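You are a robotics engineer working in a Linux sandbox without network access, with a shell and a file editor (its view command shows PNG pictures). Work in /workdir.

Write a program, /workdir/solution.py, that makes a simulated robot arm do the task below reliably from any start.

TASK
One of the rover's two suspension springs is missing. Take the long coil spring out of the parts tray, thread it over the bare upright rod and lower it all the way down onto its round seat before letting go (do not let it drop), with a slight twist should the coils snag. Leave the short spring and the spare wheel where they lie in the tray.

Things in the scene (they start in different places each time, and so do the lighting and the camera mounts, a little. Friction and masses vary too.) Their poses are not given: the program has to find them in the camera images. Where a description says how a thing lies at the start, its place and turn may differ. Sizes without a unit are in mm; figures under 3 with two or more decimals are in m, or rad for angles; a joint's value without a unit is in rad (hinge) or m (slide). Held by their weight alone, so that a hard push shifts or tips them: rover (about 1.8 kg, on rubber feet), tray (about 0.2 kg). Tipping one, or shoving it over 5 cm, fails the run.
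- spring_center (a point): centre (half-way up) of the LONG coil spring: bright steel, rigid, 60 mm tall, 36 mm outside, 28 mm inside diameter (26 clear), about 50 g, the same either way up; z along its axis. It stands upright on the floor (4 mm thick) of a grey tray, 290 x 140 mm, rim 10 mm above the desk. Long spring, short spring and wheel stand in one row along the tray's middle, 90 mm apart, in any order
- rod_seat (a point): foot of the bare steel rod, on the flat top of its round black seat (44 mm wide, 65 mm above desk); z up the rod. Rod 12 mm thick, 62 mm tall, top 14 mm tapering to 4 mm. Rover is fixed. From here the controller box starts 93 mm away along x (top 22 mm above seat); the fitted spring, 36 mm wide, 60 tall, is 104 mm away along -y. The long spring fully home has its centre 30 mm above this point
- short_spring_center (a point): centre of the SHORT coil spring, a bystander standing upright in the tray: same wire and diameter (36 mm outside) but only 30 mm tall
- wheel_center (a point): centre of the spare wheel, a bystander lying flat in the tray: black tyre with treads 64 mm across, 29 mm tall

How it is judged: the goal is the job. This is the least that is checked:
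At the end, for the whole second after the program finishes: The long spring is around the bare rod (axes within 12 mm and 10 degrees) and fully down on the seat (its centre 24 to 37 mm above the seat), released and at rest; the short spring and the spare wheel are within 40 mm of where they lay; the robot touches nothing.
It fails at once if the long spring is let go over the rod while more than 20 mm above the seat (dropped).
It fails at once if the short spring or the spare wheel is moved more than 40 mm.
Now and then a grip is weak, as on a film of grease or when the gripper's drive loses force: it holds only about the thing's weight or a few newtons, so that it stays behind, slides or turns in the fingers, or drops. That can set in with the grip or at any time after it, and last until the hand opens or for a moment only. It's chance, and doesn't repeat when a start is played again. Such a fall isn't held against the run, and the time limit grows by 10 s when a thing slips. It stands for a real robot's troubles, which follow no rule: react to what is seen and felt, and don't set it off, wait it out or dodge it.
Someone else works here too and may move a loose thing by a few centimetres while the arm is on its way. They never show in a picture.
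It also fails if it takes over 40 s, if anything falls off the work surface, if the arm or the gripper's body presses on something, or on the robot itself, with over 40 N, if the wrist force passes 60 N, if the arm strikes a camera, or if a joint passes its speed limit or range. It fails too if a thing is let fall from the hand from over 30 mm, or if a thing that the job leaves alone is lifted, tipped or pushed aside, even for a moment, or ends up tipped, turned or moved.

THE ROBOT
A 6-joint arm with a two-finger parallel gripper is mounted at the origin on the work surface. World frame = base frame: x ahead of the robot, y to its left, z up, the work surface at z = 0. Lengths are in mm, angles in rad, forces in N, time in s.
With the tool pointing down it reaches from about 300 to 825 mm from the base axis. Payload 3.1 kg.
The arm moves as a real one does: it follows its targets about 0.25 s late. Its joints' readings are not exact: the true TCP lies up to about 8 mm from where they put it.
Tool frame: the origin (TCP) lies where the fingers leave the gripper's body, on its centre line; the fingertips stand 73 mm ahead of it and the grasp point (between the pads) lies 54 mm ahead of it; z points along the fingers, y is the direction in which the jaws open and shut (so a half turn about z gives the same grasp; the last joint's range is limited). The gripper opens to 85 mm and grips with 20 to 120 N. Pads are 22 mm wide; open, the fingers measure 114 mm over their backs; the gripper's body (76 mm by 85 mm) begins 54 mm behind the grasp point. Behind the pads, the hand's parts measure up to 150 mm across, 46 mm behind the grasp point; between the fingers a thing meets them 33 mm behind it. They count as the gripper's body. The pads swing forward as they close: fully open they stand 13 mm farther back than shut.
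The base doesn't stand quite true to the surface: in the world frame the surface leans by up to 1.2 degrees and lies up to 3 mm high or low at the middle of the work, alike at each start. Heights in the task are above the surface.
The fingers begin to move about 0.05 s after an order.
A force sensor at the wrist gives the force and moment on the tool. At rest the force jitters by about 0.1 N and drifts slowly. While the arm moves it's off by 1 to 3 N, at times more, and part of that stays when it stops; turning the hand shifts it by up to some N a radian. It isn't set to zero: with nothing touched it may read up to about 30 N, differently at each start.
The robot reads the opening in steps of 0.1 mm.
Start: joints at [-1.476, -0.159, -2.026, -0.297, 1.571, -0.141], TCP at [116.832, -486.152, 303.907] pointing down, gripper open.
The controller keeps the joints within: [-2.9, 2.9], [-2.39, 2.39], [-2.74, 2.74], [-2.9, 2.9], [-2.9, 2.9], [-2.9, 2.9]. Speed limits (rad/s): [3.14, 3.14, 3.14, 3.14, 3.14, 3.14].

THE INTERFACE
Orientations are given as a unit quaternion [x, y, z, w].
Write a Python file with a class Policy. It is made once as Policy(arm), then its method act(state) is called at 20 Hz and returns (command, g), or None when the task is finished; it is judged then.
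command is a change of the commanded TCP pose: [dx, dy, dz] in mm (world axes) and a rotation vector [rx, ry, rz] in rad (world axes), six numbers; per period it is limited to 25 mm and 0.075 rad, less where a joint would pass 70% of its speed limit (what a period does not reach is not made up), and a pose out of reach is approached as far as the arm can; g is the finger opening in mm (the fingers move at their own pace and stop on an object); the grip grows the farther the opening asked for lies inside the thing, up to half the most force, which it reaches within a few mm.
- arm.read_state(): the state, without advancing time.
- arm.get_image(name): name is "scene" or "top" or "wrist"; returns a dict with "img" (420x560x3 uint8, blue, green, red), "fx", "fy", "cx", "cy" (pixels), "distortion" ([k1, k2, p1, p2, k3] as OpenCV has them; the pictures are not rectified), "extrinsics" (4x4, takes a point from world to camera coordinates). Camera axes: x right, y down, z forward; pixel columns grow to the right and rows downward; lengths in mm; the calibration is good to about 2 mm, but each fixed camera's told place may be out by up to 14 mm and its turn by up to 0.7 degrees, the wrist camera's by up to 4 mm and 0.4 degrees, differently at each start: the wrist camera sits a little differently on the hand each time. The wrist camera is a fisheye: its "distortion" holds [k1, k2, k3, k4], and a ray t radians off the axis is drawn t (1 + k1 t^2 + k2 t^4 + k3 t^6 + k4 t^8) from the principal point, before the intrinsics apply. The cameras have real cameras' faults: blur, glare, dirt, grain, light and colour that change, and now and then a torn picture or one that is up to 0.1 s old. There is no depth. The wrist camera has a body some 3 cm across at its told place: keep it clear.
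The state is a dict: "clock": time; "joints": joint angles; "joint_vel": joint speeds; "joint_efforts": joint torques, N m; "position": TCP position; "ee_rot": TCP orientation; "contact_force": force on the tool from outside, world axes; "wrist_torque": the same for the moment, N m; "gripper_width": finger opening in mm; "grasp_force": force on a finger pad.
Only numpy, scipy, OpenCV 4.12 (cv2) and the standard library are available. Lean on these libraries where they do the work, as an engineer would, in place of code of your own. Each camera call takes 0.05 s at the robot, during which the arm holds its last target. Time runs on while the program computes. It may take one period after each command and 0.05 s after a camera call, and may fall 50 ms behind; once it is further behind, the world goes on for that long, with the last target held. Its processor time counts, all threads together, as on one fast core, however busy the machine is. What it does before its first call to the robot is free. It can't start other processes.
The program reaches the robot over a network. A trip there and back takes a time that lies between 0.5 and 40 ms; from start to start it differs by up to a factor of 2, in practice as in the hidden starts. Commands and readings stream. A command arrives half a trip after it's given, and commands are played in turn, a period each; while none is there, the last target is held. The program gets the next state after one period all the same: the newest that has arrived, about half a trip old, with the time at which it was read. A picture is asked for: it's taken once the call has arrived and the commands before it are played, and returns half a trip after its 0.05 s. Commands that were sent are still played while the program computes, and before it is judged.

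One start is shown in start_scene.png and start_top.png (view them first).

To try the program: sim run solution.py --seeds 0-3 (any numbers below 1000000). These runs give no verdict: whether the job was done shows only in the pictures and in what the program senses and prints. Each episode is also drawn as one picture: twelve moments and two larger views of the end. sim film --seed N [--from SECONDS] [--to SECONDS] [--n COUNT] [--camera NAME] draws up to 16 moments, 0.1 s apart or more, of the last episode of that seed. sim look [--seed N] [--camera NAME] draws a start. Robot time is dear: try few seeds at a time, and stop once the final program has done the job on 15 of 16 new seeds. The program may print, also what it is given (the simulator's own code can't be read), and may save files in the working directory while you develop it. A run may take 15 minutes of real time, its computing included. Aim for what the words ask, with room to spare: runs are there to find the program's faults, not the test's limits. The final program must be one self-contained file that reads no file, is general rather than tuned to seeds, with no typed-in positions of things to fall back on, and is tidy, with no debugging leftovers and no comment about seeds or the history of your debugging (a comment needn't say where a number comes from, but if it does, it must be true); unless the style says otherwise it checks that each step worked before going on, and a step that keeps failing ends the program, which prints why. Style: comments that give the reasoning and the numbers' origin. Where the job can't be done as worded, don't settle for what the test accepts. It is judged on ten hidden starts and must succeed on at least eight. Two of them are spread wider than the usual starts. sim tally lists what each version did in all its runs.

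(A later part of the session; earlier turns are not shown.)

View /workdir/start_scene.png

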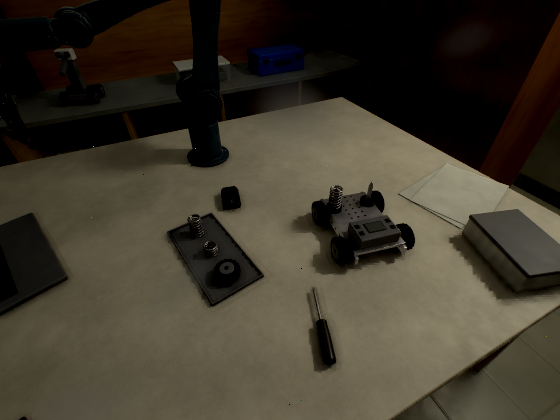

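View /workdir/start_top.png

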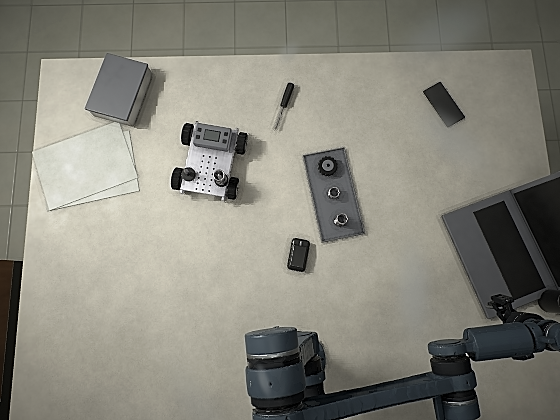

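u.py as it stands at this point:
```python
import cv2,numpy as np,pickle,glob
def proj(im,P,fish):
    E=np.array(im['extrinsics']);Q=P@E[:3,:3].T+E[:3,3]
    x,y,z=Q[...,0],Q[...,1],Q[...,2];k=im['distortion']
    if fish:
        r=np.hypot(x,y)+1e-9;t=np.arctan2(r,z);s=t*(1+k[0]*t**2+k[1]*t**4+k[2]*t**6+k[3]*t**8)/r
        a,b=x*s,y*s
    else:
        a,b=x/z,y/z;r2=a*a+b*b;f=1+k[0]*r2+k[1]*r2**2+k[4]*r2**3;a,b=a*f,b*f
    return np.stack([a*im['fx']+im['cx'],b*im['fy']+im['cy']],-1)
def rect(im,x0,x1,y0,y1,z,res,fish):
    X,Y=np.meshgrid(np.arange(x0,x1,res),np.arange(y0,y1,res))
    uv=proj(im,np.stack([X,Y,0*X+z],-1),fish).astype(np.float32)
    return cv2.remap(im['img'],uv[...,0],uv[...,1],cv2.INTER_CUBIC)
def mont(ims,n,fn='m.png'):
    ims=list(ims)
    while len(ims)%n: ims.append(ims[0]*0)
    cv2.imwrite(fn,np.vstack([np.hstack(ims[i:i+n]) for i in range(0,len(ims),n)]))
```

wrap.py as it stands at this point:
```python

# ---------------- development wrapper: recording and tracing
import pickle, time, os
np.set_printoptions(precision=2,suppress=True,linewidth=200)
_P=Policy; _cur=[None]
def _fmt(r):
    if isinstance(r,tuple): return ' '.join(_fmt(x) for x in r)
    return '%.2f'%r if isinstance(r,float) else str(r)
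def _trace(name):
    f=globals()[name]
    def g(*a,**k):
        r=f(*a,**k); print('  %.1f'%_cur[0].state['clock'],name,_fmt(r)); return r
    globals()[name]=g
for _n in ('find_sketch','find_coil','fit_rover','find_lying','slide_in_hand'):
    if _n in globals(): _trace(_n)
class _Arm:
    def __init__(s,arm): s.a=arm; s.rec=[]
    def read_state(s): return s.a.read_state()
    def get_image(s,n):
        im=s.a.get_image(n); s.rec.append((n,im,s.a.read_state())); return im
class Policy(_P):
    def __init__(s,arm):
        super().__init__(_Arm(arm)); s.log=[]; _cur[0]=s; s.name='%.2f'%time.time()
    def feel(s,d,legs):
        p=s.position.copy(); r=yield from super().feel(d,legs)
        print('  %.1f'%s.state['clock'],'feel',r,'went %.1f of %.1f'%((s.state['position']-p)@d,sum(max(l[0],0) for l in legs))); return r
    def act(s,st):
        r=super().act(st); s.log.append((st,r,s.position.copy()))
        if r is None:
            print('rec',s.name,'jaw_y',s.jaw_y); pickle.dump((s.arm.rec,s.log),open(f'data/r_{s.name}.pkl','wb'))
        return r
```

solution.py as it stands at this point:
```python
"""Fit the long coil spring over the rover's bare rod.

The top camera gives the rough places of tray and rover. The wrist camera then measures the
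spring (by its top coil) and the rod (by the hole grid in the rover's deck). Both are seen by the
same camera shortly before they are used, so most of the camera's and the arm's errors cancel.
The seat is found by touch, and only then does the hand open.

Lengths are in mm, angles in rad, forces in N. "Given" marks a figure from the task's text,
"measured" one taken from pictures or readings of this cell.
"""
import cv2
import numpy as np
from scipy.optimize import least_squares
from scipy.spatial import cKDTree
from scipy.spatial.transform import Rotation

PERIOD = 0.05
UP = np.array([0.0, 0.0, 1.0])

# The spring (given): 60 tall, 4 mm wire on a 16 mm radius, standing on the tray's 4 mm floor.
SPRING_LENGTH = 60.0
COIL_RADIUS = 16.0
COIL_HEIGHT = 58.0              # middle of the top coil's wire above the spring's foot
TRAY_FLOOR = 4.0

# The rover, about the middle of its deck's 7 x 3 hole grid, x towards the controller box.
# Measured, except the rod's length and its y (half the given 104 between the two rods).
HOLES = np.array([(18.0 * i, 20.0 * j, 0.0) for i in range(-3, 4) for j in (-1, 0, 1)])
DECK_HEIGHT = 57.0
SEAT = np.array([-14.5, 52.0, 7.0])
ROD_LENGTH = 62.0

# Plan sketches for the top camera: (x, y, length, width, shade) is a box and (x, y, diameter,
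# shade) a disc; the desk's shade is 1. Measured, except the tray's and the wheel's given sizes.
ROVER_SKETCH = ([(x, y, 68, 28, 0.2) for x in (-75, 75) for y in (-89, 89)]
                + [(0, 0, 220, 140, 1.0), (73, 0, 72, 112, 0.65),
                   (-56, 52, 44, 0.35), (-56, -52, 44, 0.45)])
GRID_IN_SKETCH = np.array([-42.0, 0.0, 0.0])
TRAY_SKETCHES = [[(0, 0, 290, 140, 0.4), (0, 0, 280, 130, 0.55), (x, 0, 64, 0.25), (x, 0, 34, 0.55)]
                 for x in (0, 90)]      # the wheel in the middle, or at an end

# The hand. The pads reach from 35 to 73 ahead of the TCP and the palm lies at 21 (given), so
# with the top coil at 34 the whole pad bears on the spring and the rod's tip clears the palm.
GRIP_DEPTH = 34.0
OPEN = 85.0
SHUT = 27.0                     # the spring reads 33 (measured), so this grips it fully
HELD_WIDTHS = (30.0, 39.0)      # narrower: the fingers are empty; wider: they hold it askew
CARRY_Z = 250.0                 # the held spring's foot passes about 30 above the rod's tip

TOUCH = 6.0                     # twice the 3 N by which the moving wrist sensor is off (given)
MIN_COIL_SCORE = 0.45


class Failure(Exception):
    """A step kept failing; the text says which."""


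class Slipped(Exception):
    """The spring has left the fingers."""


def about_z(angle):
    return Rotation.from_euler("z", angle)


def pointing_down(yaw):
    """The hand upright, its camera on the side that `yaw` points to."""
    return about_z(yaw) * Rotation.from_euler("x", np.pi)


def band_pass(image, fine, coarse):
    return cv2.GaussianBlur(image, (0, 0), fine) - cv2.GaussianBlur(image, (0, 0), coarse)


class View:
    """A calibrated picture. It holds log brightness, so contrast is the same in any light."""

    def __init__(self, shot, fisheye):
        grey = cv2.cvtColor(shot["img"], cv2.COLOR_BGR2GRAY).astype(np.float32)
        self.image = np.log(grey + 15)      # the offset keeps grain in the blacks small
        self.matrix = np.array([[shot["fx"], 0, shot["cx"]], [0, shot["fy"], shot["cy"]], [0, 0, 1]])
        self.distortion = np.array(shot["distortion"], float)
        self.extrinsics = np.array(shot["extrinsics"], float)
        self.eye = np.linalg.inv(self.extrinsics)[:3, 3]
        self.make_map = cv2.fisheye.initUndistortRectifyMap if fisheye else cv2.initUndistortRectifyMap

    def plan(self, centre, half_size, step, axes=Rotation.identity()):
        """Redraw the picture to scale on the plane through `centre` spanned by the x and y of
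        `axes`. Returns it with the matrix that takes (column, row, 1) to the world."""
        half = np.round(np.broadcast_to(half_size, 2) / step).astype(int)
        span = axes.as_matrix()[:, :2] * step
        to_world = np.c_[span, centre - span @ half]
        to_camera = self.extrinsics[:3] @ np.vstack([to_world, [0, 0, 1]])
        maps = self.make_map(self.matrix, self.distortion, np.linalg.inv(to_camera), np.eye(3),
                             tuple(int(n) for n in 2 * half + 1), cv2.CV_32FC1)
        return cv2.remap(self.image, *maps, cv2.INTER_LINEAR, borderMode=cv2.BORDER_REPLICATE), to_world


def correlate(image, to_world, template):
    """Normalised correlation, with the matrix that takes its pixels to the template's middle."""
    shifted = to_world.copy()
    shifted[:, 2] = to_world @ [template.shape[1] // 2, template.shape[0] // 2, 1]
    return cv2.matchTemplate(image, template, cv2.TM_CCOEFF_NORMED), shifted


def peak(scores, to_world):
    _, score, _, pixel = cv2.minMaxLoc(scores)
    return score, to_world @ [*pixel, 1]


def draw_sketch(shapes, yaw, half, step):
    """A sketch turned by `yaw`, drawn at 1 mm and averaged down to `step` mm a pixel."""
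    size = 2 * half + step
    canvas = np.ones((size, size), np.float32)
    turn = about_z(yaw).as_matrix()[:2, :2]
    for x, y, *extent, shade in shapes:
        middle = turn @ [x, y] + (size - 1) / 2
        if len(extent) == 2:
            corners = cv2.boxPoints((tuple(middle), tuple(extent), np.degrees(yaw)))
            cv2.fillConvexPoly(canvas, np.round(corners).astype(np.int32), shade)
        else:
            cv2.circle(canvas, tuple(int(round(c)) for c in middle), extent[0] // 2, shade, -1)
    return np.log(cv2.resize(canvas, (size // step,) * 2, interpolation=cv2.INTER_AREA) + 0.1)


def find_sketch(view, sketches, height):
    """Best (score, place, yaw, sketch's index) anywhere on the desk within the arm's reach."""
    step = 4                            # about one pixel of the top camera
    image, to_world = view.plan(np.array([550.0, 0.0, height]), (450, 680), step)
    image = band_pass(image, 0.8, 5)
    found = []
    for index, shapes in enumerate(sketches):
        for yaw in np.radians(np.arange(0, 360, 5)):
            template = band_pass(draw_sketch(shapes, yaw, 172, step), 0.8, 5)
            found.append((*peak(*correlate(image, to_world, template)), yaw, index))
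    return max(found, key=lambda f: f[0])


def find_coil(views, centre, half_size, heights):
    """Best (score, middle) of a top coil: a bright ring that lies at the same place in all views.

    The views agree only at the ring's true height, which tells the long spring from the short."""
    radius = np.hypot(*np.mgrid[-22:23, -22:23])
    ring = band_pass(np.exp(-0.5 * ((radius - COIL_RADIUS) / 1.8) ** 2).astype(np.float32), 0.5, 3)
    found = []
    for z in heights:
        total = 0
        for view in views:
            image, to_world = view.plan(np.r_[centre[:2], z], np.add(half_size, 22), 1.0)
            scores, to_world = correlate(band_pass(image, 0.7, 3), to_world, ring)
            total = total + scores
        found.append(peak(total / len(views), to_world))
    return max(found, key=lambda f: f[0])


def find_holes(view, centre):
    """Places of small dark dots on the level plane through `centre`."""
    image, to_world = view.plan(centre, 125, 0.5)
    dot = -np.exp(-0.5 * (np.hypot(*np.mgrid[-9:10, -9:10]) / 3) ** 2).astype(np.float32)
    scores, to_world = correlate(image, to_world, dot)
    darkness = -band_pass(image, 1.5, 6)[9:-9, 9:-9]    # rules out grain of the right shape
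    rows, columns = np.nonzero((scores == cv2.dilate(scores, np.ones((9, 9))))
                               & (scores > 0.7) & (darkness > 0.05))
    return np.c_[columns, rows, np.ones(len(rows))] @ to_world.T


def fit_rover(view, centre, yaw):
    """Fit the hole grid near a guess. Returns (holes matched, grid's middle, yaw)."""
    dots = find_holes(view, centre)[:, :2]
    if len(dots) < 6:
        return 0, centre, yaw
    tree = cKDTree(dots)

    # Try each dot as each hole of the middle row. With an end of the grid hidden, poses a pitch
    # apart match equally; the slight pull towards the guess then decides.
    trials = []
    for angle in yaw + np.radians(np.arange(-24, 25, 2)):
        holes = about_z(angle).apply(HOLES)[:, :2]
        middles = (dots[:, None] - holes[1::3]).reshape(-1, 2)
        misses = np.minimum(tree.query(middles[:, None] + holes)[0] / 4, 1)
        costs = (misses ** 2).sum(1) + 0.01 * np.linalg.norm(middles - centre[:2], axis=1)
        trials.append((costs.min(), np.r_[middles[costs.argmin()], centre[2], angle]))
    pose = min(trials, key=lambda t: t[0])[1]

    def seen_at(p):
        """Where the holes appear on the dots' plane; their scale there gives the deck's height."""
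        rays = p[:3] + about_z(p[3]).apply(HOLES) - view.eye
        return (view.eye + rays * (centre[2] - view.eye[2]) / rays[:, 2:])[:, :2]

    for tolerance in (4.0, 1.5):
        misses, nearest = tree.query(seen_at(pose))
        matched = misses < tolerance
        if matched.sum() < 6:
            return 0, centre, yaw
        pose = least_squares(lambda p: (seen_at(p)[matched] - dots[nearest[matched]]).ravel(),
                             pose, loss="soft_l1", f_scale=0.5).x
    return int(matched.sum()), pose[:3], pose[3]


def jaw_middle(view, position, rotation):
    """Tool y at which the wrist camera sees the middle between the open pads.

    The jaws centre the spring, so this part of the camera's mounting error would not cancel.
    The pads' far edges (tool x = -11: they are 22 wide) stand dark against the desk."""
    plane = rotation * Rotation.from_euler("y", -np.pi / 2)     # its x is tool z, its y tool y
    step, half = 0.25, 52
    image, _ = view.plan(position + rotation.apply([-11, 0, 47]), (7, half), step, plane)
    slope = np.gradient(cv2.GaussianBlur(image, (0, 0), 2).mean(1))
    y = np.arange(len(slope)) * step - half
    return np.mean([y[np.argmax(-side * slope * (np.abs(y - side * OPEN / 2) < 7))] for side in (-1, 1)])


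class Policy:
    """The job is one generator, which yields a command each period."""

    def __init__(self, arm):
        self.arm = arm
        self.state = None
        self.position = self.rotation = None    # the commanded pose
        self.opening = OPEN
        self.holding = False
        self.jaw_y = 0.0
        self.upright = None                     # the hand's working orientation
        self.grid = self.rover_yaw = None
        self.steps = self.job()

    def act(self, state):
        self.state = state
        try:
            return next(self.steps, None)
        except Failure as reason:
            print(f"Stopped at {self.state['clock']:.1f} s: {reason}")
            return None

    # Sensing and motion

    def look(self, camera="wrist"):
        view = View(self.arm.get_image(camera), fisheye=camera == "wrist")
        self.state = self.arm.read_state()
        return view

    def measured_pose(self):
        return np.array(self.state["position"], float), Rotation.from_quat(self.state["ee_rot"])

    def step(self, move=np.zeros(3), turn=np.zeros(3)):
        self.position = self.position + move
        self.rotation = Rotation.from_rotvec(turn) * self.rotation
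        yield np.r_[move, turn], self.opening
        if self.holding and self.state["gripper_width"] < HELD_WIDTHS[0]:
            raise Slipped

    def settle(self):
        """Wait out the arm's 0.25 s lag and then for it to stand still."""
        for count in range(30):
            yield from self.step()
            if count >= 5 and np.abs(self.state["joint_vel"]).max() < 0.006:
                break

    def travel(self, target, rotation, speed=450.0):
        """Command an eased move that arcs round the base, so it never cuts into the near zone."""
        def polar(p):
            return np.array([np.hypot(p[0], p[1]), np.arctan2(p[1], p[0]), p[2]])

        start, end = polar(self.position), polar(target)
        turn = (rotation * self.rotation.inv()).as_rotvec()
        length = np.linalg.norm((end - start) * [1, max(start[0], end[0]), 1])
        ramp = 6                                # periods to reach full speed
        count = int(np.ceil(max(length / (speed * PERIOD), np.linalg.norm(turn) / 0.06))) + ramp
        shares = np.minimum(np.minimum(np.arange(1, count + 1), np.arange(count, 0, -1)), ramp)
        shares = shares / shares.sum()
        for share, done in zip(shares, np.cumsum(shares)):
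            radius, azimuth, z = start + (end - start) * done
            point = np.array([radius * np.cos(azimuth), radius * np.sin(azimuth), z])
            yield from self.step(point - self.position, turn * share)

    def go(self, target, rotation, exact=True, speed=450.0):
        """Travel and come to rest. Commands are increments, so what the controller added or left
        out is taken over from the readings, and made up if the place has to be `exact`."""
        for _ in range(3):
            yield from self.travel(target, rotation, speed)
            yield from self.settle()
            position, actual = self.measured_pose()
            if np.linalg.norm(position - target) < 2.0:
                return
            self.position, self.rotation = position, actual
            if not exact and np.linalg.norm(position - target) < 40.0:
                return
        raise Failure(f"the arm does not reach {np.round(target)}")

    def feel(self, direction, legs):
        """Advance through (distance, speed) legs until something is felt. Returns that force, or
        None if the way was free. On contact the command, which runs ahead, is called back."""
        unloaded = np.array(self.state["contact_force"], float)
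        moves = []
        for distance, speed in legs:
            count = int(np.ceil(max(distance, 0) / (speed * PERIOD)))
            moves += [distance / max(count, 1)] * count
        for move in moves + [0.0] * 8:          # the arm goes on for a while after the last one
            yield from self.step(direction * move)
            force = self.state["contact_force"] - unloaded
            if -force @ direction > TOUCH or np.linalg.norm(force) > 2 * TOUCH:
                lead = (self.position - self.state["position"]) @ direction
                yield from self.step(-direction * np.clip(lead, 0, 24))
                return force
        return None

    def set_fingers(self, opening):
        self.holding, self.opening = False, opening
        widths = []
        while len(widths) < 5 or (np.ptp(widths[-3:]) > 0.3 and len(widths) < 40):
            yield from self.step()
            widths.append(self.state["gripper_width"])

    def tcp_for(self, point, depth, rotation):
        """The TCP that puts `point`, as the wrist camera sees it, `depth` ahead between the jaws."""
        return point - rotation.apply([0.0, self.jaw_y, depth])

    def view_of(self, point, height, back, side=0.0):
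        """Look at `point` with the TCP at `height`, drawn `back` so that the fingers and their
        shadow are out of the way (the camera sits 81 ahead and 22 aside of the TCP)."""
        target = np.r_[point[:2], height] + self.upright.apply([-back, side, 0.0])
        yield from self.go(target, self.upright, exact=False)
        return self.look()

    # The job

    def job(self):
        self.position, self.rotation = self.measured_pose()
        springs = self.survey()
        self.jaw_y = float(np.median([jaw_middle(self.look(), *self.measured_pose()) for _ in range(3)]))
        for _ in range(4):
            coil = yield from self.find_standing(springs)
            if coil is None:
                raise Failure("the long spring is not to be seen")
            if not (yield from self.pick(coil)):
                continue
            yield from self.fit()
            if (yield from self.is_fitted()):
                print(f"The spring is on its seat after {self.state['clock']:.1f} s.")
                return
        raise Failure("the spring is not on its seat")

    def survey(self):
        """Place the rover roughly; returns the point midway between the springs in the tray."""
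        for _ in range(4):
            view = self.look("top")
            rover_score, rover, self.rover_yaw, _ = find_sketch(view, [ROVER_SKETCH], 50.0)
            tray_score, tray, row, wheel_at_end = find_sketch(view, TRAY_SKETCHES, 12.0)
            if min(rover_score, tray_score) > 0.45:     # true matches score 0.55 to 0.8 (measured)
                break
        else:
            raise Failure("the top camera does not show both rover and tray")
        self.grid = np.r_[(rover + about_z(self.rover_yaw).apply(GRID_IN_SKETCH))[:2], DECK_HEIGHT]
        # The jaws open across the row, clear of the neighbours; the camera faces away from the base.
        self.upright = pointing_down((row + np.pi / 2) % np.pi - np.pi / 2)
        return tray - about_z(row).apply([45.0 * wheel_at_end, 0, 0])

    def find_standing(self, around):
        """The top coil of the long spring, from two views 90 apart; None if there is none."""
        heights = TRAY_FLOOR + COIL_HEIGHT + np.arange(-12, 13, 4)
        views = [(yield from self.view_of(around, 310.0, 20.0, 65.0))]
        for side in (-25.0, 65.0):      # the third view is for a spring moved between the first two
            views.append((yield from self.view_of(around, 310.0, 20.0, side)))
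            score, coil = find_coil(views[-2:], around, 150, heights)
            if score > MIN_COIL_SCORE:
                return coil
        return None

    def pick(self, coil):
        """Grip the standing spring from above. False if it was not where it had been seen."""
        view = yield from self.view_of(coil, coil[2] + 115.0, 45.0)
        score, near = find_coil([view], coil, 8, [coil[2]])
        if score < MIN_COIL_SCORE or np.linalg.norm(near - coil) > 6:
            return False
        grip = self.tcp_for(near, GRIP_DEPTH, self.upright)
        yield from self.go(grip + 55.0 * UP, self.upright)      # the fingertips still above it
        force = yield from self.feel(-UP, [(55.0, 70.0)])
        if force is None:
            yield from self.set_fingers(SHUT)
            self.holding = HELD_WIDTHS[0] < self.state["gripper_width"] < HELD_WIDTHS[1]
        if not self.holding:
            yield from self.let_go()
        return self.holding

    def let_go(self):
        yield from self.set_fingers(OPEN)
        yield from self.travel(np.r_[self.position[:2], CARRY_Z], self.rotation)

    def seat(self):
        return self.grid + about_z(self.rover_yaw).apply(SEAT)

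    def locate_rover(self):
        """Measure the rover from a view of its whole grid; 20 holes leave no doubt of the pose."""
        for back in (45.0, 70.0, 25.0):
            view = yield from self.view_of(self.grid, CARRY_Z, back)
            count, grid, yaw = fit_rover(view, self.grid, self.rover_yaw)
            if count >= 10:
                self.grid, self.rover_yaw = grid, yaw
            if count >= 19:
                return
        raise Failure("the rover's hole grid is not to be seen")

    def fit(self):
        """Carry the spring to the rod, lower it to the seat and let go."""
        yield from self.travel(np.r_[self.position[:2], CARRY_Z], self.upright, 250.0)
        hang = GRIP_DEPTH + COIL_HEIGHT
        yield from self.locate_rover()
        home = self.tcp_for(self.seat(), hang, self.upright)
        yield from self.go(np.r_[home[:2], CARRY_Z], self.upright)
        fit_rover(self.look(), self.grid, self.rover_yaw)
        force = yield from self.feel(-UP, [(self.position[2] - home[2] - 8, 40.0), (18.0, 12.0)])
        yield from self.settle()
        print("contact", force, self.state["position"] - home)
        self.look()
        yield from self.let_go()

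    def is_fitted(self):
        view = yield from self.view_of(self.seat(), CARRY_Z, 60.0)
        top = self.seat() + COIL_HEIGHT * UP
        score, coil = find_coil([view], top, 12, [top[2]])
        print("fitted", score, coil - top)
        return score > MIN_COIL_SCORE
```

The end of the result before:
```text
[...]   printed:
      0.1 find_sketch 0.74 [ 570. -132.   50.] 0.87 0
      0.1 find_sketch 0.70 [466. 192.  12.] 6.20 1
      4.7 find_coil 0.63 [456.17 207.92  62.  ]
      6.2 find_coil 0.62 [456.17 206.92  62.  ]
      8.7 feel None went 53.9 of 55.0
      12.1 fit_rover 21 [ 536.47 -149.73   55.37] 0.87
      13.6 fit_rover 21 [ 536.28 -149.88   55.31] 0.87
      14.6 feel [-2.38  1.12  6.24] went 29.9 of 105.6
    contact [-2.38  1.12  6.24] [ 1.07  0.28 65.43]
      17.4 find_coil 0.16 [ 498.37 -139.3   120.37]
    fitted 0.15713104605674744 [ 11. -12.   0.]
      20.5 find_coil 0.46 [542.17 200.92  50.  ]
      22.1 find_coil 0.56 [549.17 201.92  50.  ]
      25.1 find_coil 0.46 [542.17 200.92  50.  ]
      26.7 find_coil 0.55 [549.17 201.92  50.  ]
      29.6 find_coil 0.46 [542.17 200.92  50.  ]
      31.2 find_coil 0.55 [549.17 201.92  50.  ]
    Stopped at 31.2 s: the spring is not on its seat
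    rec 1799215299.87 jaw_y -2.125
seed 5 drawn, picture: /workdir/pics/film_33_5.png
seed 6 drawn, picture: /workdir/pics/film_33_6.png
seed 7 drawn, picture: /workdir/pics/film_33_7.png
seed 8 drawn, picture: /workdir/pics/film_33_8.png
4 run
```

```bash
cd /workdir; sim film --seed 7 --from 7.6 --to 9.2 --n 12 --camera wrist; sim film --seed 8 --from 13.4 --to 17 --n 16 --camera scene; ls -t pics | head -3; python3 -c "
import pickle,glob,numpy as np
np.set_printoptions(precision=2,suppress=True,linewidth=200)
print(glob.glob('data/r_*'))
r,l=pickle.load(open('data/r_1799215299.92.pkl','rb'))
for st,c,p in l:
    if 7.6<st['clock']<9 or 15.8<st['clock']<17.6: print('%.2f'%st['clock'],st['position'],p,st['contact_force'],st['gripper_width'],'%.1f'%st['grasp_force'])
"
```

```text
picture: /workdir/pics/part_0_7.png
picture: /workdir/pics/part_1_8.png
part_1_8.png
part_0_7.png
film_33_8.png
['data/r_1799215299.87.pkl', 'data/r_1799215299.92.pkl']
7.65 [ 622.13 -327.57   97.92] [ 621.69 -327.81   96.  ] [ 0.91 -5.74 -1.13] 84.993 0.0
7.70 [ 622.15 -327.56   97.4 ] [ 621.69 -327.81   96.  ] [ 0.9  -5.96 -1.09] 84.993 0.0
7.75 [ 622.15 -327.57   97.04] [ 621.69 -327.81   96.  ] [ 0.88 -5.56 -1.18] 84.993 0.0
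7.80 [ 622.16 -327.58   96.83] [ 621.69 -327.81   96.  ] [ 0.8  -5.62 -0.85] 81.549 0.0
7.85 [ 622.16 -327.56   96.63] [ 621.69 -327.81   96.  ] [ 0.89 -5.86 -1.2 ] 75.03 0.0
7.90 [ 622.13 -327.57   96.47] [ 621.69 -327.81   96.  ] [ 1.02 -5.54 -1.04] 68.14200000000001 0.0
7.95 [ 622.12 -327.56   96.36] [ 621.69 -327.81   96.  ] [ 0.87 -5.68 -1.11] 61.00800000000001 0.0
8.00 [ 622.13 -327.54   96.29] [ 621.69 -327.81   96.  ] [ 0.93 -5.62 -1.11] 53.628 0.0
8.05 [ 622.11 -327.54   96.23] [ 621.69 -327.81   96.  ] [ 0.95 -5.66 -1.11] 46.002 0.0
8.10 [ 622.1  -327.54   96.17] [ 621.69 -327.81   96.  ] [ 0.89 -5.6  -1.02] 38.253 0.0
8.15 [ 622.2  -327.79   96.63] [ 621.69 -327.81   96.  ] [ 1.05 -6.58 -1.2 ] 33.087 59.5
8.20 [ 622.16 -327.71   96.39] [ 621.69 -327.81   96.  ] [-0.16 -5.46  4.04] 33.087 60.1
8.25 [ 622.17 -327.73   96.42] [ 621.69 -327.81   97.83] [ 0.59 -5.53  1.77] 33.087 59.8
8.30 [ 622.17 -327.73   96.44] [ 621.69 -327.81  101.5 ] [ 0.73 -5.72  0.79] 32.964 59.6
8.35 [ 622.17 -327.74   96.45] [ 621.69 -327.81  107.  ] [ 0.88 -5.69  0.31] 32.964 59.6
8.40 [ 622.17 -327.73   96.46] [ 621.69 -327.81  114.33] [ 0.78 -5.79  0.17] 32.964 59.6
8.45 [ 622.16 -327.73   96.45] [ 621.69 -327.81  123.5 ] [ 0.74 -5.87  0.34] 32.964 59.6
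8.50 [ 622.05 -327.62   96.43] [ 621.69 -327.81  134.5 ] [ 1.87 -6.29  1.44] 32.964 59.8
8.55 [ 621.11 -326.94   96.73] [ 621.69 -327.81  145.5 ] [ 1.48 -4.82 -2.72] 32.964 59.5
8.60 [ 620.36 -326.41   99.3 ] [ 621.69 -327.81  156.5 ] [ 1.06 -4.14 -2.58] 32.964 59.5
8.65 [ 619.95 -326.24  105.04] [ 621.69 -327.81  167.5 ] [ 1.85 -5.22 -2.71] 32.964 59.5
8.70 [ 619.64 -325.91  112.25] [ 621.69 -327.81  178.5 ] [ 2.68 -6.57 -2.95] 32.964 59.5
8.75 [ 619.69 -325.86  120.63] [ 621.69 -327.81  189.5 ] [ 2.72 -5.88 -1.98] 32.964 59.5
8.80 [ 619.91 -326.06  130.06] [ 621.69 -327.81  200.5 ] [ 2.   -4.29 -1.76] 32.964 59.5
8.85 [ 620.17 -326.22  140.03] [ 621.69 -327.81  211.5 ] [ 1.2  -5.62 -1.73] 32.964 59.5
8.90 [ 620.39 -326.32  150.27] [ 621.69 -327.81  222.5 ] [ 1.68 -5.21 -1.12] 32.964 59.5
8.95 [ 620.53 -326.47  160.69] [ 621.69 -327.81  231.67] [ 1.26 -4.69 -0.94] 32.964 59.5
15.83 [547.86 271.2  159.61] [547.54 270.81 154.44] [ 1.38 -6.25 -1.58] 32.964 59.7
15.88 [547.88 271.23 158.58] [547.54 270.81 153.84] [ 0.81 -5.74 -1.71] 32.964 59.7
15.93 [547.9  271.22 157.67] [547.54 270.81 153.24] [ 0.38 -5.66 -1.53] 32.964 59.7
15.98 [547.9  271.23 156.87] [547.54 270.81 152.64] [ 0.52 -6.02 -1.51] 32.964 59.7
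16.03 [547.91 271.24 156.12] [547.54 270.81 152.04] [ 0.77 -5.59 -1.59] 32.964 59.7
16.08 [547.92 271.22 155.43] [547.54 270.81 151.44] [ 1.15 -5.84 -1.36] 32.964 59.7
16.13 [547.91 271.23 154.75] [547.54 270.81 150.84] [ 0.98 -5.88 -1.49] 32.964 59.7
16.18 [548.14 271.32 154.61] [547.54 270.81 150.24] [ 0.85 -5.82 -0.46] 32.964 59.7
16.23 [548.41 271.41 154.54] [547.54 270.81 149.64] [ 0.21 -5.73  2.35] 32.964 60.0
16.28 [548.67 271.51 154.51] [547.54 270.81 154.51] [-0.05 -6.21  5.16] 32.964 60.3
16.33 [548.94 271.61 154.47] [547.54 270.81 154.51] [-0.72 -6.27  7.47] 32.964 60.5
16.38 [549.16 271.69 154.46] [547.54 270.81 154.51] [-0.57 -6.2   8.7 ] 32.964 60.6
16.43 [549.17 271.7  154.48] [547.54 270.81 154.51] [-0.27 -6.33  7.91] 32.964 60.6
16.48 [549.17 271.69 154.48] [547.54 270.81 154.51] [-0.32 -6.22  8.05] 32.964 60.6
16.53 [549.16 271.7  154.47] [547.54 270.81 154.51] [-0.4  -6.25  7.98] 32.964 60.6
16.58 [549.16 271.69 154.47] [547.54 270.81 154.51] [-0.28 -6.23  7.9 ] 32.964 60.6
16.63 [549.16 271.69 154.47] [547.54 270.81 154.51] [-0.52 -6.18  7.97] 32.964 60.6
16.75 [549.17 271.69 154.48] [547.54 270.81 154.51] [-0.5  -6.21  7.97] 32.964 60.6
16.80 [548.83 271.57 153.73] [547.54 270.81 154.51] [ 0.11 -5.37  0.39] 36.531 0.0
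16.85 [547.93 271.22 152.04] [547.54 270.81 154.51] [ 0.59 -5.78 -2.65] 43.788000000000004 0.0
16.90 [548.23 271.38 152.93] [547.54 270.81 154.51] [ 1.67 -5.43  0.08] 51.168000000000006 0.0
16.95 [547.88 271.21 152.21] [547.54 270.81 154.51] [ 1.04 -5.79 -0.92] 58.548 0.0
17.00 [547.59 271.11 151.8 ] [547.54 270.81 154.51] [ 1.18 -5.52 -1.14] 65.805 0.0
17.05 [547.74 271.19 152.21] [547.54 270.81 154.51] [ 1.12 -5.69 -0.38] 72.816 0.0
17.10 [547.45 271.03 151.6 ] [547.54 270.81 154.51] [ 1.04 -5.92 -1.5 ] 79.458 0.0
17.15 [547.43 271.07 151.73] [547.54 270.81 154.51] [ 1.41 -5.9  -0.89] 84.62400000000001 0.0
17.20 [547.52 271.08 152.31] [547.54 270.81 154.51] [ 1.19 -5.86 -1.13] 84.993 0.0
17.25 [547.51 271.1  152.69] [547.54 270.81 154.51] [ 1.15 -5.67 -0.7 ] 84.993 0.0
17.30 [547.52 271.09 153.03] [547.54 270.81 157.16] [ 1.09 -5.87 -0.6 ] 84.993 0.0
17.35 [547.55 271.1  153.34] [547.54 270.81 162.47] [ 0.85 -5.75 -0.91] 84.993 0.0
17.40 [547.52 271.09 153.56] [547.54 270.81 170.42] [ 0.68 -5.51 -0.92] 84.993 0.0
17.45 [547.35 271.01 153.86] [547.54 270.81 181.03] [ 0.85 -5.59 -1.3 ] 84.993 0.0
17.50 [546.92 270.87 154.68] [547.54 270.81 194.3 ] [ 0.87 -5.5  -1.06] 84.993 0.0
17.55 [546.16 270.56 156.35] [547.54 270.81 210.21] [ 0.77 -6.13 -0.59] 84.993 0.0
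```

View /workdir/pics/part_0_7.png

View /workdir/pics/film_33_8.png

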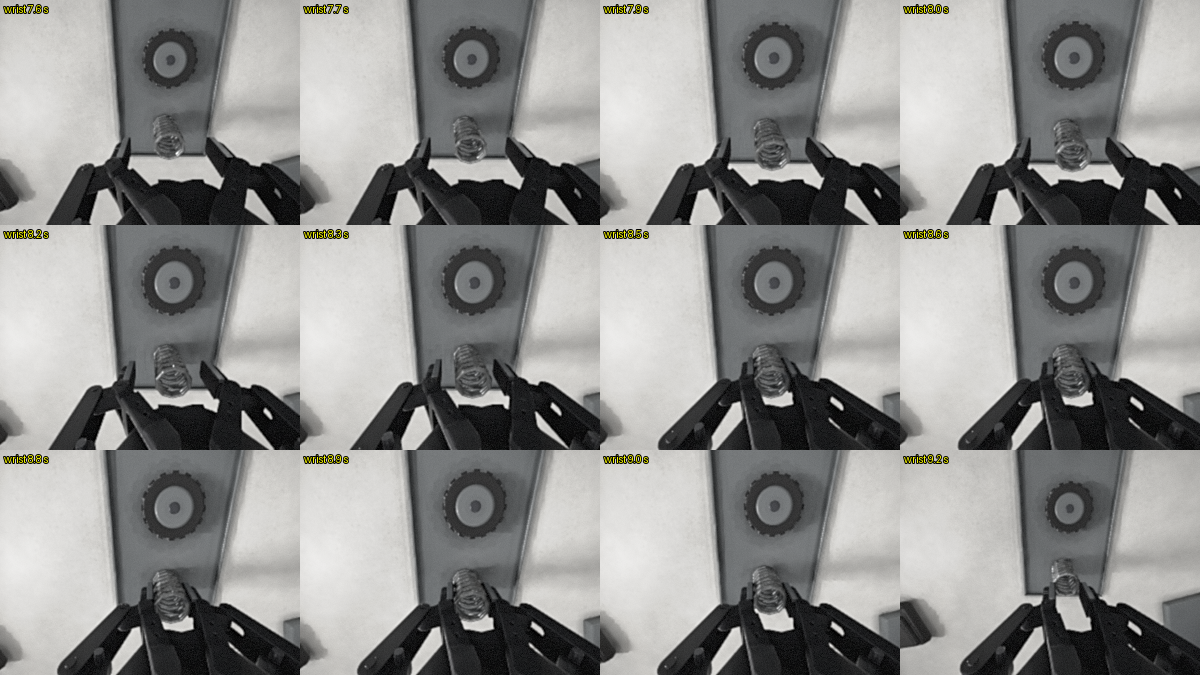

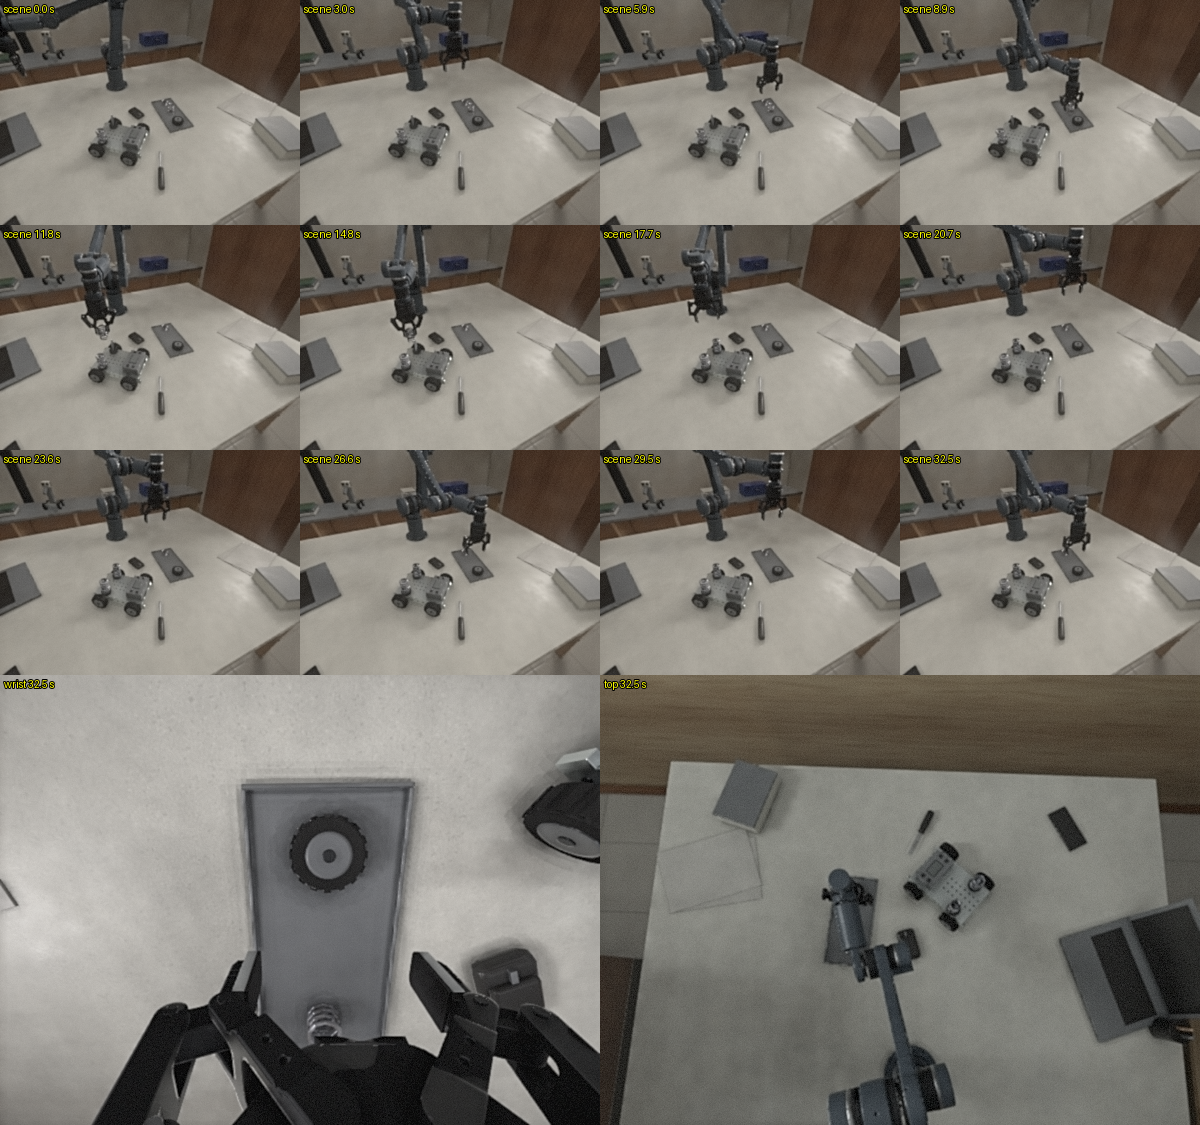

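```bash
cd /workdir; cat > t1.py <<'E'
from u import *
from solution import *
np.set_printoptions(precision=2,suppress=True,linewidth=200)
def cues(v,pos,rot,jy):
    zs=np.arange(24,76,1.);S=[]
    for z in zs:
        row=[]
        for dz,a,span,r1,r2 in((0,-.27,1.3,15.5,10.5),(0,np.pi,.8,19.5,15.5),(56,-.27,1.4,19.5,15.5)):
            im,_=v.plan(pos+rot.apply([0,jy,z+dz]),22,.5,rot);im=cv2.GaussianBlur(im,(0,0),1.5)
            t=a+np.linspace(-span,span,21);f=lambda r: im[np.round(44+2*r*np.sin(t)).astype(int),np.round(44+2*r*np.cos(t)).astype(int)]
            row.append(np.tanh((f(r1)-f(r2))/.5).mean())
        S.append(row)
    return zs,np.array(S)
L=[]
for f in sorted(glob.glob('data/p2_*')): L.append([(r[0],r[2],r[3]) for r in pickle.load(open(f,'rb'))[0]])
for f in sorted(glob.glob('data/r_*')): L.append(pickle.load(open(f,'rb'))[0])
for d in L:
    jy=None
    for n,im,st in d:
        if n!='wrist': continue
        v=View(im,1);p=st['position'];r=Rotation.from_quat(st['ee_rot'])
        if jy is None: jy=jaw_middle(v,p,r);print('jy',jy)
        if st['gripper_width']<40:
            zs,S=cues(v,p,r,jy);t=S.sum(1);k=t.argmax();print('  held z=%.0f'%p[2],zs[S.argmax(0)],S.max(0),'sum',zs[k],'%.2f %.2f'%(t[k],t[np.abs(zs-zs[k])>8].max()))
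        elif p[2]<185:
            c=p+r.apply([0,0,0]);q,x=find_coil([v],c,60,[61.]);print('  ring z=%.0f'%p[2],round(q,2),r.inv().apply(x-p))
E
python3 t1.py
```

```text
jy 0.375
  ring z=177 0.51 [  0.63  -3.44 116.32]
  ring z=103 0.37 [ 3.65 -2.85 42.33]
  held z=104 [51. 62. 60.] [0.86 0.59 0.32] sum 52.0 1.32 0.38
  held z=134 [51. 53. 27.] [0.84 0.35 0.29] sum 52.0 1.40 0.52
  held z=255 [51. 47. 26.] [0.86 0.82 0.29] sum 49.0 1.86 0.31
  held z=255 [51. 49. 53.] [0.82 0.61 0.77] sum 49.0 2.17 0.18
jy -0.5
  ring z=177 0.6 [ -1.66  -4.65 116.25]
  ring z=106 0.34 [-2.45 -6.96 45.23]
  held z=107 [47. 50. 65.] [0.56 0.67 0.25] sum 49.0 1.16 0.22
  held z=137 [47. 50. 24.] [0.45 0.55 0.33] sum 49.0 1.03 0.26
  held z=255 [47. 45. 50.] [0.37 0.89 0.39] sum 46.0 1.57 0.28
  held z=255 [47. 48. 24.] [0.43 0.66 0.31] sum 47.0 1.13 -0.04
jy -3.125
  ring z=177 0.63 [  0.97  -1.8  116.34]
  ring z=109 0.44 [-0.32 -1.19 48.27]
  held z=110 [48. 67. 59.] [0.91 0.72 0.35] sum 52.0 0.88 0.49
  held z=140 [48. 68. 60.] [0.9  0.59 0.19] sum 45.0 1.06 0.28
  held z=255 [50. 45. 26.] [0.6  0.76 0.35] sum 46.0 1.22 0.12
  held z=255 [48. 68. 75.] [0.66 0.3  0.15] sum 51.0 0.37 0.05
jy 0.125
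  ring z=181 0.63 [ -3.16  -2.24 120.28]
  ring z=109 0.25 [-53.8   -1.37  47.03]
  held z=109 [48. 52. 24.] [0.07 0.75 0.42] sum 49.0 0.83 0.02
  held z=140 [48. 47. 24.] [0.12 0.78 0.55] sum 48.0 1.31 0.27
  held z=255 [48. 47. 50.] [-0.11  0.78  0.66] sum 48.0 1.28 0.17
  held z=255 [27. 46. 24.] [-0.16  0.81  0.66] sum 47.0 0.66 0.17
jy -2.125
  ring z=177 0.64 [ 45.17  -0.03 116.17]
  held z=250 [38. 49. 35.] [-0.05  0.47  0.37] sum 34.0 0.53 -0.08
  held z=250 [39. 50. 24.] [-0.04  0.49  0.24] sum 34.0 0.28 0.06
  held z=220 [33. 50. 24.] [0.   0.48 0.21] sum 34.0 0.50 0.29
  ring z=165 0.23 [ 53.94  -2.89 104.07]
  ring z=165 0.23 [-32.17 -34.44 104.01]
  ring z=165 0.23 [-32.16 -34.43 104.02]
jy 1.5
  ring z=177 0.72 [ 44.94   1.75 116.17]
  held z=250 [33. 58. 32.] [0.19 0.77 0.82] sum 33.0 1.52 0.63
  held z=250 [33. 58. 29.] [0.19 0.77 0.66] sum 33.0 1.20 0.22
  held z=154 [35. 48. 57.] [0.4  0.76 0.52] sum 58.0 1.00 0.61
```

```bash
cd /workdir; python3 - <<'E'
s=open('solution.py').read()
i=s.index('    # The job\n')
s=s[:i]+'''    # The job

    def job(self):
        self.position, self.rotation = self.measured_pose()
        around = self.survey()
        self.jaw_y = float(np.median([jaw_middle(self.look(), *self.measured_pose()) for _ in range(3)]))
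        for _ in range(5):
            try:
                coil = yield from self.find_spring(around)
                around = coil
                if not (yield from self.pick(coil)):
                    continue
                if not (yield from self.fit()):
                    yield from self.put_down(self.upright, GRIP_DEPTH - 2.0 + SPRING_LENGTH / 2)
                    around = self.slot
                    continue
            except Slipped:
                print(f"The spring slipped out at {self.state['clock']:.1f} s.")
                around = self.measured_pose()[0]
                yield from self.let_go()
                if np.linalg.norm((around - self.seat())[:2]) > 60:
                    continue
            if (yield from self.is_fitted()):
                print(f"The spring is on its seat after {self.state['clock']:.1f} s.")
                return
        raise Failure("five tries have not brought the spring onto its seat")

    def survey(self):
        """Place the rover roughly; returns the point midway between the springs in the tray."""
        for _ in range(4):
            view = self.look("top")
            rover_score, rover, self.rover_yaw, _ = find_sketch(view, [ROVER_SKETCH], 50.0)
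            tray_score, tray, row, wheel_at_end = find_sketch(view, TRAY_SKETCHES, 12.0)
            if min(rover_score, tray_score) > 0.45:     # true matches score 0.55 to 0.8 (measured)
                break
        else:
            raise Failure("the top camera does not show both rover and tray")
        self.grid = np.r_[(rover + about_z(self.rover_yaw).apply(GRID_IN_SKETCH))[:2], DECK_HEIGHT]
        # The jaws open across the row, clear of the neighbours; the camera faces away from the base.
        self.upright = pointing_down((row + np.pi / 2) % np.pi - np.pi / 2)
        return tray - about_z(row).apply([45.0 * wheel_at_end, 0, 0])

    def find_spring(self, around):
        """The top coil of the long spring, from two views 90 apart."""
        heights = TRAY_FLOOR + COIL_HEIGHT + np.arange(-16, 17, 4)
        views = [(yield from self.view_of(around, self.upright, 310.0, 20.0, 65.0))]
        for side in (-25.0, 65.0):      # the third view is for a spring moved between the first two
            views.append((yield from self.view_of(around, self.upright, 310.0, 20.0, side)))
            score, coil = find_coil(views[-2:], around, 150, heights)
            # A best height at the range's end means a ring that lies lower or higher still.
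            if score > MIN_COIL_SCORE and heights[1] < coil[2] < heights[-2]:
                return coil
        raise Failure("the long spring is not to be seen")

    def pick(self, coil):
        """Grip the standing spring from above. False if it is no longer where it was seen."""
        view = yield from self.view_of(coil, self.upright, coil[2] + 115.0, 45.0)
        score, near = find_coil([view], coil, 45, [coil[2]])
        if score < MIN_COIL_SCORE or np.linalg.norm(near - coil) > 6:
            return False
        grip = self.tcp_for(near, GRIP_DEPTH, self.upright)
        yield from self.go(grip + 55.0 * UP, self.upright)      # the fingertips still above it
        score, last = find_coil([self.look()], near, 45, [near[2]])
        if score > MIN_COIL_SCORE and np.linalg.norm(last - near) > 6:
            return False
        if (yield from self.feel(-UP, [(55.0, 70.0)])) is None:
            yield from self.set_fingers(SHUT)
            self.holding = HELD_WIDTHS[0] < self.state["gripper_width"] < HELD_WIDTHS[1]
        if not self.holding:
            yield from self.let_go()
        elif self.slot is None:
            self.slot = near - COIL_HEIGHT * UP
        return self.holding

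    def rise(self):
        yield from self.travel(np.r_[self.position[:2], CARRY_Z], self.rotation, 300.0)

    def let_go(self):
        yield from self.set_fingers(OPEN)
        yield from self.rise()

    def put_down(self, rotation, depth):
        raise Failure("put_down")
        yield

    def seat(self):
        return self.grid + about_z(self.rover_yaw).apply(SEAT)

    def hand_at_rover(self):
        """With the camera turned 30 to 90 degrees from the rover's x towards the fitted spring, the
        hole grid stays in sight all the way down. Of those yaws, the least turn from here."""
        yaws = self.rover_yaw - np.radians(np.arange(30, 91, 5))
        seat = self.seat()
        return self.nearest_hand(yaws, seat)

    def nearest_hand(self, yaws, place):
        """The upright hand over `place` that takes the least turn and keeps the last joint in range."""
        azimuth = np.arctan2(place[1], place[0]) - SHOULDER_LAG
        last_joint = wrap(azimuth - np.asarray(yaws))
        costs = np.abs(last_joint - self.state["joints"][5]) + 10 * (np.abs(last_joint) > 2.5)
        return pointing_down(yaws[int(costs.argmin())])

    def rover_shift(self, least_holes):
        """Measure the rover anew. Returns how far the seat lies from where it was thought to be,
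        or None if too little of the grid is seen."""
        for _ in range(2):                      # one picture may be torn
            count, grid, yaw = fit_rover(self.look(), self.grid, self.rover_yaw)
            if count >= least_holes:
                before = self.seat()
                self.grid, self.rover_yaw = grid, yaw
                return np.linalg.norm((self.seat() - before)[:2])
        return None

    def locate_rover(self, hand):
        """Measure the rover from above. With 19 of its 21 holes every row of the grid is there,
        so the fit cannot be a pitch out."""
        for back in (55.0, 85.0, 25.0):
            target = np.r_[self.grid[:2], CARRY_Z] - hand.apply([back, 0, 0])
            yield from self.go(target, hand, exact=False)
            if self.rover_shift(19) is not None:
                return
        raise Failure("the rover's hole grid is not to be seen")

    def fit(self):
        """Carry the spring to the rod, lower it to the seat and let go. False, with the spring
        still in the hand, if it will not go on."""
        yield from self.rise()
        hand = self.hand_at_rover()
        refusals = 0
        for _ in range(4):
            yield from self.locate_rover(hand)
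            outcome = yield from self.thread(hand)
            if outcome == "seated":
                yield from self.let_go()
                return True
            print(f"Not seated at {self.state['clock']:.1f} s: {outcome}.")
            yield from self.rise()
            refusals += outcome == "blocked"
            if refusals == 2:
                break
        return False

    def thread(self, hand):
        """Lower the spring over the rod. Returns "seated", "rover moved" or "blocked"."""
        def home():
            return self.tcp_for(self.seat(), GRIP_DEPTH + COIL_HEIGHT, self.rotation)

        def gap():
            return self.state["position"][2] - home()[2]

        # Stop just over the tip for a last look: the rover may have been moved meanwhile.
        yield from self.go(np.r_[home()[:2], CARRY_Z], hand)
        yield from self.feel(-UP, [(self.position[2] - home()[2] - ROD_LENGTH - 8.0, 60.0)])
        shift = self.rover_shift(10)
        if shift is None or shift > 3.0:
            return "rover moved"

        stops = []
        for twist in (0.3, -0.6, 0.3):
            # Slow for the last 8, and up to 7 past home, as its height is good to about 3 (measured).
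            force = yield from self.feel(-UP, [(self.position[2] - home()[2] - 8.0, 40.0), (15.0, 12.0)])
            shift = self.rover_shift(10)
            if shift is None or shift > 5.0:
                return "rover moved"
            # With nothing felt, a weak grip has let the seat push the spring up between the pads.
            if gap() < 7.0:
                return "seated"
            if force is None or gap() > MAX_SLIDE:
                return "blocked"
            # A snag on the rod pushes sideways and yields to a twist. A stop that is straight up
            # and the same after the twist is the seat: the spring has slid down in the fingers.
            if np.hypot(*force[:2]) < 0.6 * force[2] and stops and abs(gap() - stops[-1]) < 2.0:
                return "seated"
            stops.append(gap())
            give = np.r_[np.clip(0.3 * force[:2], -2.0, 2.0), 4.0]
            yield from self.go(self.position + give, about_z(twist) * self.rotation)
        return "blocked"

    def is_fitted(self):
        """Whether a top coil is seen round the rod, a spring's length above the seat."""
        hand = self.hand_at_rover()
        for back in (75.0, 50.0):
            view = yield from self.view_of(self.seat(), hand, CARRY_Z, back)
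            self.rover_shift(19)
            top = self.seat() + COIL_HEIGHT * UP
            score, coil = find_coil([view], top, 15, [top[2]])
            if score > 0.4 and np.linalg.norm(coil - top) < 10:
                return True
        return False
'''
s=s.replace('''    def view_of(self, point, height, back, side=0.0):''','''    def view_of(self, point, hand, height, back, side=0.0):''')
s=s.replace('''self.upright.apply([-back, side, 0.0])
        yield from self.go(target, self.upright, exact=False)''','''hand.apply([-back, side, 0.0])
        yield from self.go(target, hand, exact=False)''')
s=s.replace("MIN_COIL_SCORE = 0.45\n","MIN_COIL_SCORE = 0.45\nMAX_SLIDE = 40.0\nSHOULDER_LAG = 0.13\n")
s=s.replace("CARRY_Z = 250.0 ","CARRY_Z = 260.0 ")
s=s.replace("SEAT = np.array([-14.5, 52.0, 7.0])","SEAT = np.array([-14.5, 52.0, 10.0])")
s=s.replace("def about_z","def wrap(angle):\n    return (angle + np.pi) % (2 * np.pi) - np.pi\n\n\ndef about_z")
s=s.replace("        self.grid = self.rover_yaw = None\n","        self.grid = self.rover_yaw = None\n        self.slot = None                        # where the spring's foot stood in the tray\n")
open('solution.py','w').write(s)
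w=open('wrap.py').read()
w=w.replace("s.name='%.2f'%time.time()","s.name='%.2f_%s'%(time.time(),os.urandom(2).hex())")
open('wrap.py','w').write(w)
E
cat > inj_drop.py <<'E'
_Q=Policy
class Policy(_Q):
    """Opens the fingers for a moment part-way through the carry."""
    t0=None; n=0
    def act(s,st):
        r=super().act(st)
        if s.t0 is None and s.holding:
            s.t0=st['clock']+DELAYS[int(abs(s.grid[0]+s.grid[1]))%len(DELAYS)]; print('inject at',s.t0,s.t0-st['clock'])
        if r is not None and s.t0 is not None and st['clock']>s.t0 and s.n<4:
            s.n+=1; return r[0],40.
        return r
E
(cat solution.py wrap.py; echo "DELAYS=[.55,.8,1.1,1.4,1.6]"; cat inj_drop.py) > dev.py; sim run dev.py --seeds 9-14
```

```text
seed 9: ran (16.26 s, 0.57 s of it while the program computed)
  peaks (forces smoothed over 0.04 s; joint_speed as a share of its limit): {'wrist_N': 3.68, 'joint_speed': 0.21}
  printed:
      0.1 find_sketch 0.68 [470. 376.  50.] 0.79 0
      0.1 find_sketch 0.55 [ 642. -324.   12.] 6.11 1
      4.0 find_coil 0.66 [ 630.68 -318.19   66.  ]
      5.6 find_coil 0.62 [ 630.68 -319.19   66.  ]
      6.9 find_coil 0.48 [ 629.68 -320.19   66.  ]
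      8.1 feel None went 53.6 of 55.0
    inject at 9.4083 0.8000000000000007
    The spring slipped out at 9.8 s.
      13.4 find_coil 0.63 [ 724.01 -337.12   46.  ]
      14.8 find_coil 0.63 [ 724.01 -337.12   46.  ]
    Stopped at 14.8 s: the long spring is not to be seen
    rec 1799215466.63_bf95 jaw_y 1.375
seed 10: ran (17.82 s, 0.57 s of it while the program computed)
  peaks (forces smoothed over 0.04 s; joint_speed as a share of its limit): {'wrist_N': 3.65, 'joint_speed': 0.34}
  printed:
      0.1 find_sketch 0.77 [ 498. -280.   50.] 5.24 0
      0.1 find_sketch 0.62 [474. 136.  12.] 2.88 1
      4.5 find_coil 0.63 [466.47 144.35  58.  ]
      6.2 find_coil 0.59 [467.47 142.35  58.  ]
      7.4 find_coil 0.57 [467.47 143.35  58.  ]
      8.6 feel None went 53.8 of 55.0
    inject at 10.5167 1.4000000000000004
    The spring slipped out at 10.9 s.
      15.0 find_coil 0.48 [556.39 119.97  46.  ]
      16.4 find_coil 0.49 [556.39 119.97  46.  ]
    Stopped at 16.4 s: the long spring is not to be seen
    rec 1799215466.51_591d jaw_y -3.0
seed 11: ran (18.22 s, 0.52 s of it while the program computed)
  peaks (forces smoothed over 0.04 s; joint_speed as a share of its limit): {'wrist_N': 3.24, 'joint_speed': 0.36}
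  printed:
      0.1 find_sketch 0.71 [ 414. -144.   50.] 4.89 0
      0.1 find_sketch 0.60 [466. 180.  12.] 2.97 1
      4.5 find_coil 0.67 [565.32 170.19  62.  ]
      6.1 find_coil 0.65 [565.32 171.19  62.  ]
      7.3 find_coil 0.46 [565.32 171.19  62.  ]
      8.5 feel None went 53.9 of 55.0
    inject at 10.65 1.5999999999999996
    The spring slipped out at 11.1 s.
      15.4 find_coil 0.46 [480.66 180.87  46.  ]
      16.8 find_coil 0.47 [480.66 180.87  46.  ]
    Stopped at 16.8 s: the long spring is not to be seen
    rec 1799215466.67_6400 jaw_y 0.125
seed 12: ran (15.77 s, 0.49 s of it while the program computed)
  peaks (forces smoothed over 0.04 s; joint_speed as a share of its limit): {'wrist_N': 3.21, 'joint_speed': 0.34}
  printed:
      0.1 find_sketch 0.73 [626. 144.  50.] 5.32 0
      0.1 find_sketch 0.70 [ 422. -140.   12.] 5.76 1
      3.9 find_coil 0.73 [ 423.03 -142.5    62.  ]
      5.5 find_coil 0.65 [ 422.03 -144.5    62.  ]
      6.8 find_coil 0.48 [ 422.03 -143.5    62.  ]
      8.0 feel None went 53.8 of 55.0
    inject at 9.058300000000001 0.5500000000000007
    The spring slipped out at 9.5 s.
      13.0 find_coil 0.56 [ 500.77 -186.48   46.  ]
      14.4 find_coil 0.52 [ 500.77 -186.48   46.  ]
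    Stopped at 14.4 s: the long spring is not to be seen
    rec 1799215466.59_00e0 jaw_y -0.125
seed 13: ran (6.57 s, 0.38 s of it while the program computed)
  peaks (forces smoothed over 0.04 s; joint_speed as a share of its limit): {'wrist_N': 3.04, 'joint_speed': 0.21}
  printed:
      0.1 find_sketch 0.73 [466. 176.  50.] 5.59 0
      0.1 find_sketch 0.63 [ 586. -320.   12.] 6.11 1
      3.9 find_coil 0.65 [ 658.68 -337.19   46.  ]
      5.2 find_coil 0.65 [ 658.68 -337.19   46.  ]
    Stopped at 5.2 s: the long spring is not to be seen
    rec 1799215492.53_b3c4 jaw_y 2.0
seed 14: ran (17.5 s, 0.57 s of it while the program computed)
  peaks (forces smoothed over 0.04 s; joint_speed as a share of its limit): {'wrist_N': 3.04, 'joint_speed': 0.27}
  printed:
      0.1 find_sketch 0.68 [610. 292.  50.] 1.05 0
      0.1 find_sketch 0.69 [ 474. -160.   12.] 3.49 1
      4.3 find_coil 0.67 [ 557.29 -130.61   62.  ]
      6.0 find_coil 0.64 [ 557.29 -132.61   62.  ]
      7.2 find_coil 0.57 [ 556.29 -133.61   62.  ]
      8.4 feel None went 53.6 of 55.0
    inject at 10.5917 1.5999999999999996
    The spring slipped out at 11.0 s.
      14.7 find_coil 0.25 [470.91 218.66  46.  ]
      16.1 find_coil 0.24 [614.91 274.66  54.  ]
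    Stopped at 16.1 s: the long spring is not to be seen
    rec 1799215493.45_a6a6 jaw_y 0.5
seed 9 drawn, picture: /workdir/pics/film_39_9.png
seed 10 drawn, picture: /workdir/pics/film_39_10.png
seed 11 drawn, picture: /workdir/pics/film_39_11.png
seed 12 drawn, picture: /workdir/pics/film_39_12.png
seed 13 drawn, picture: /workdir/pics/film_39_13.png
seed 14 drawn, picture: /workdir/pics/film_39_14.png
6 run
```

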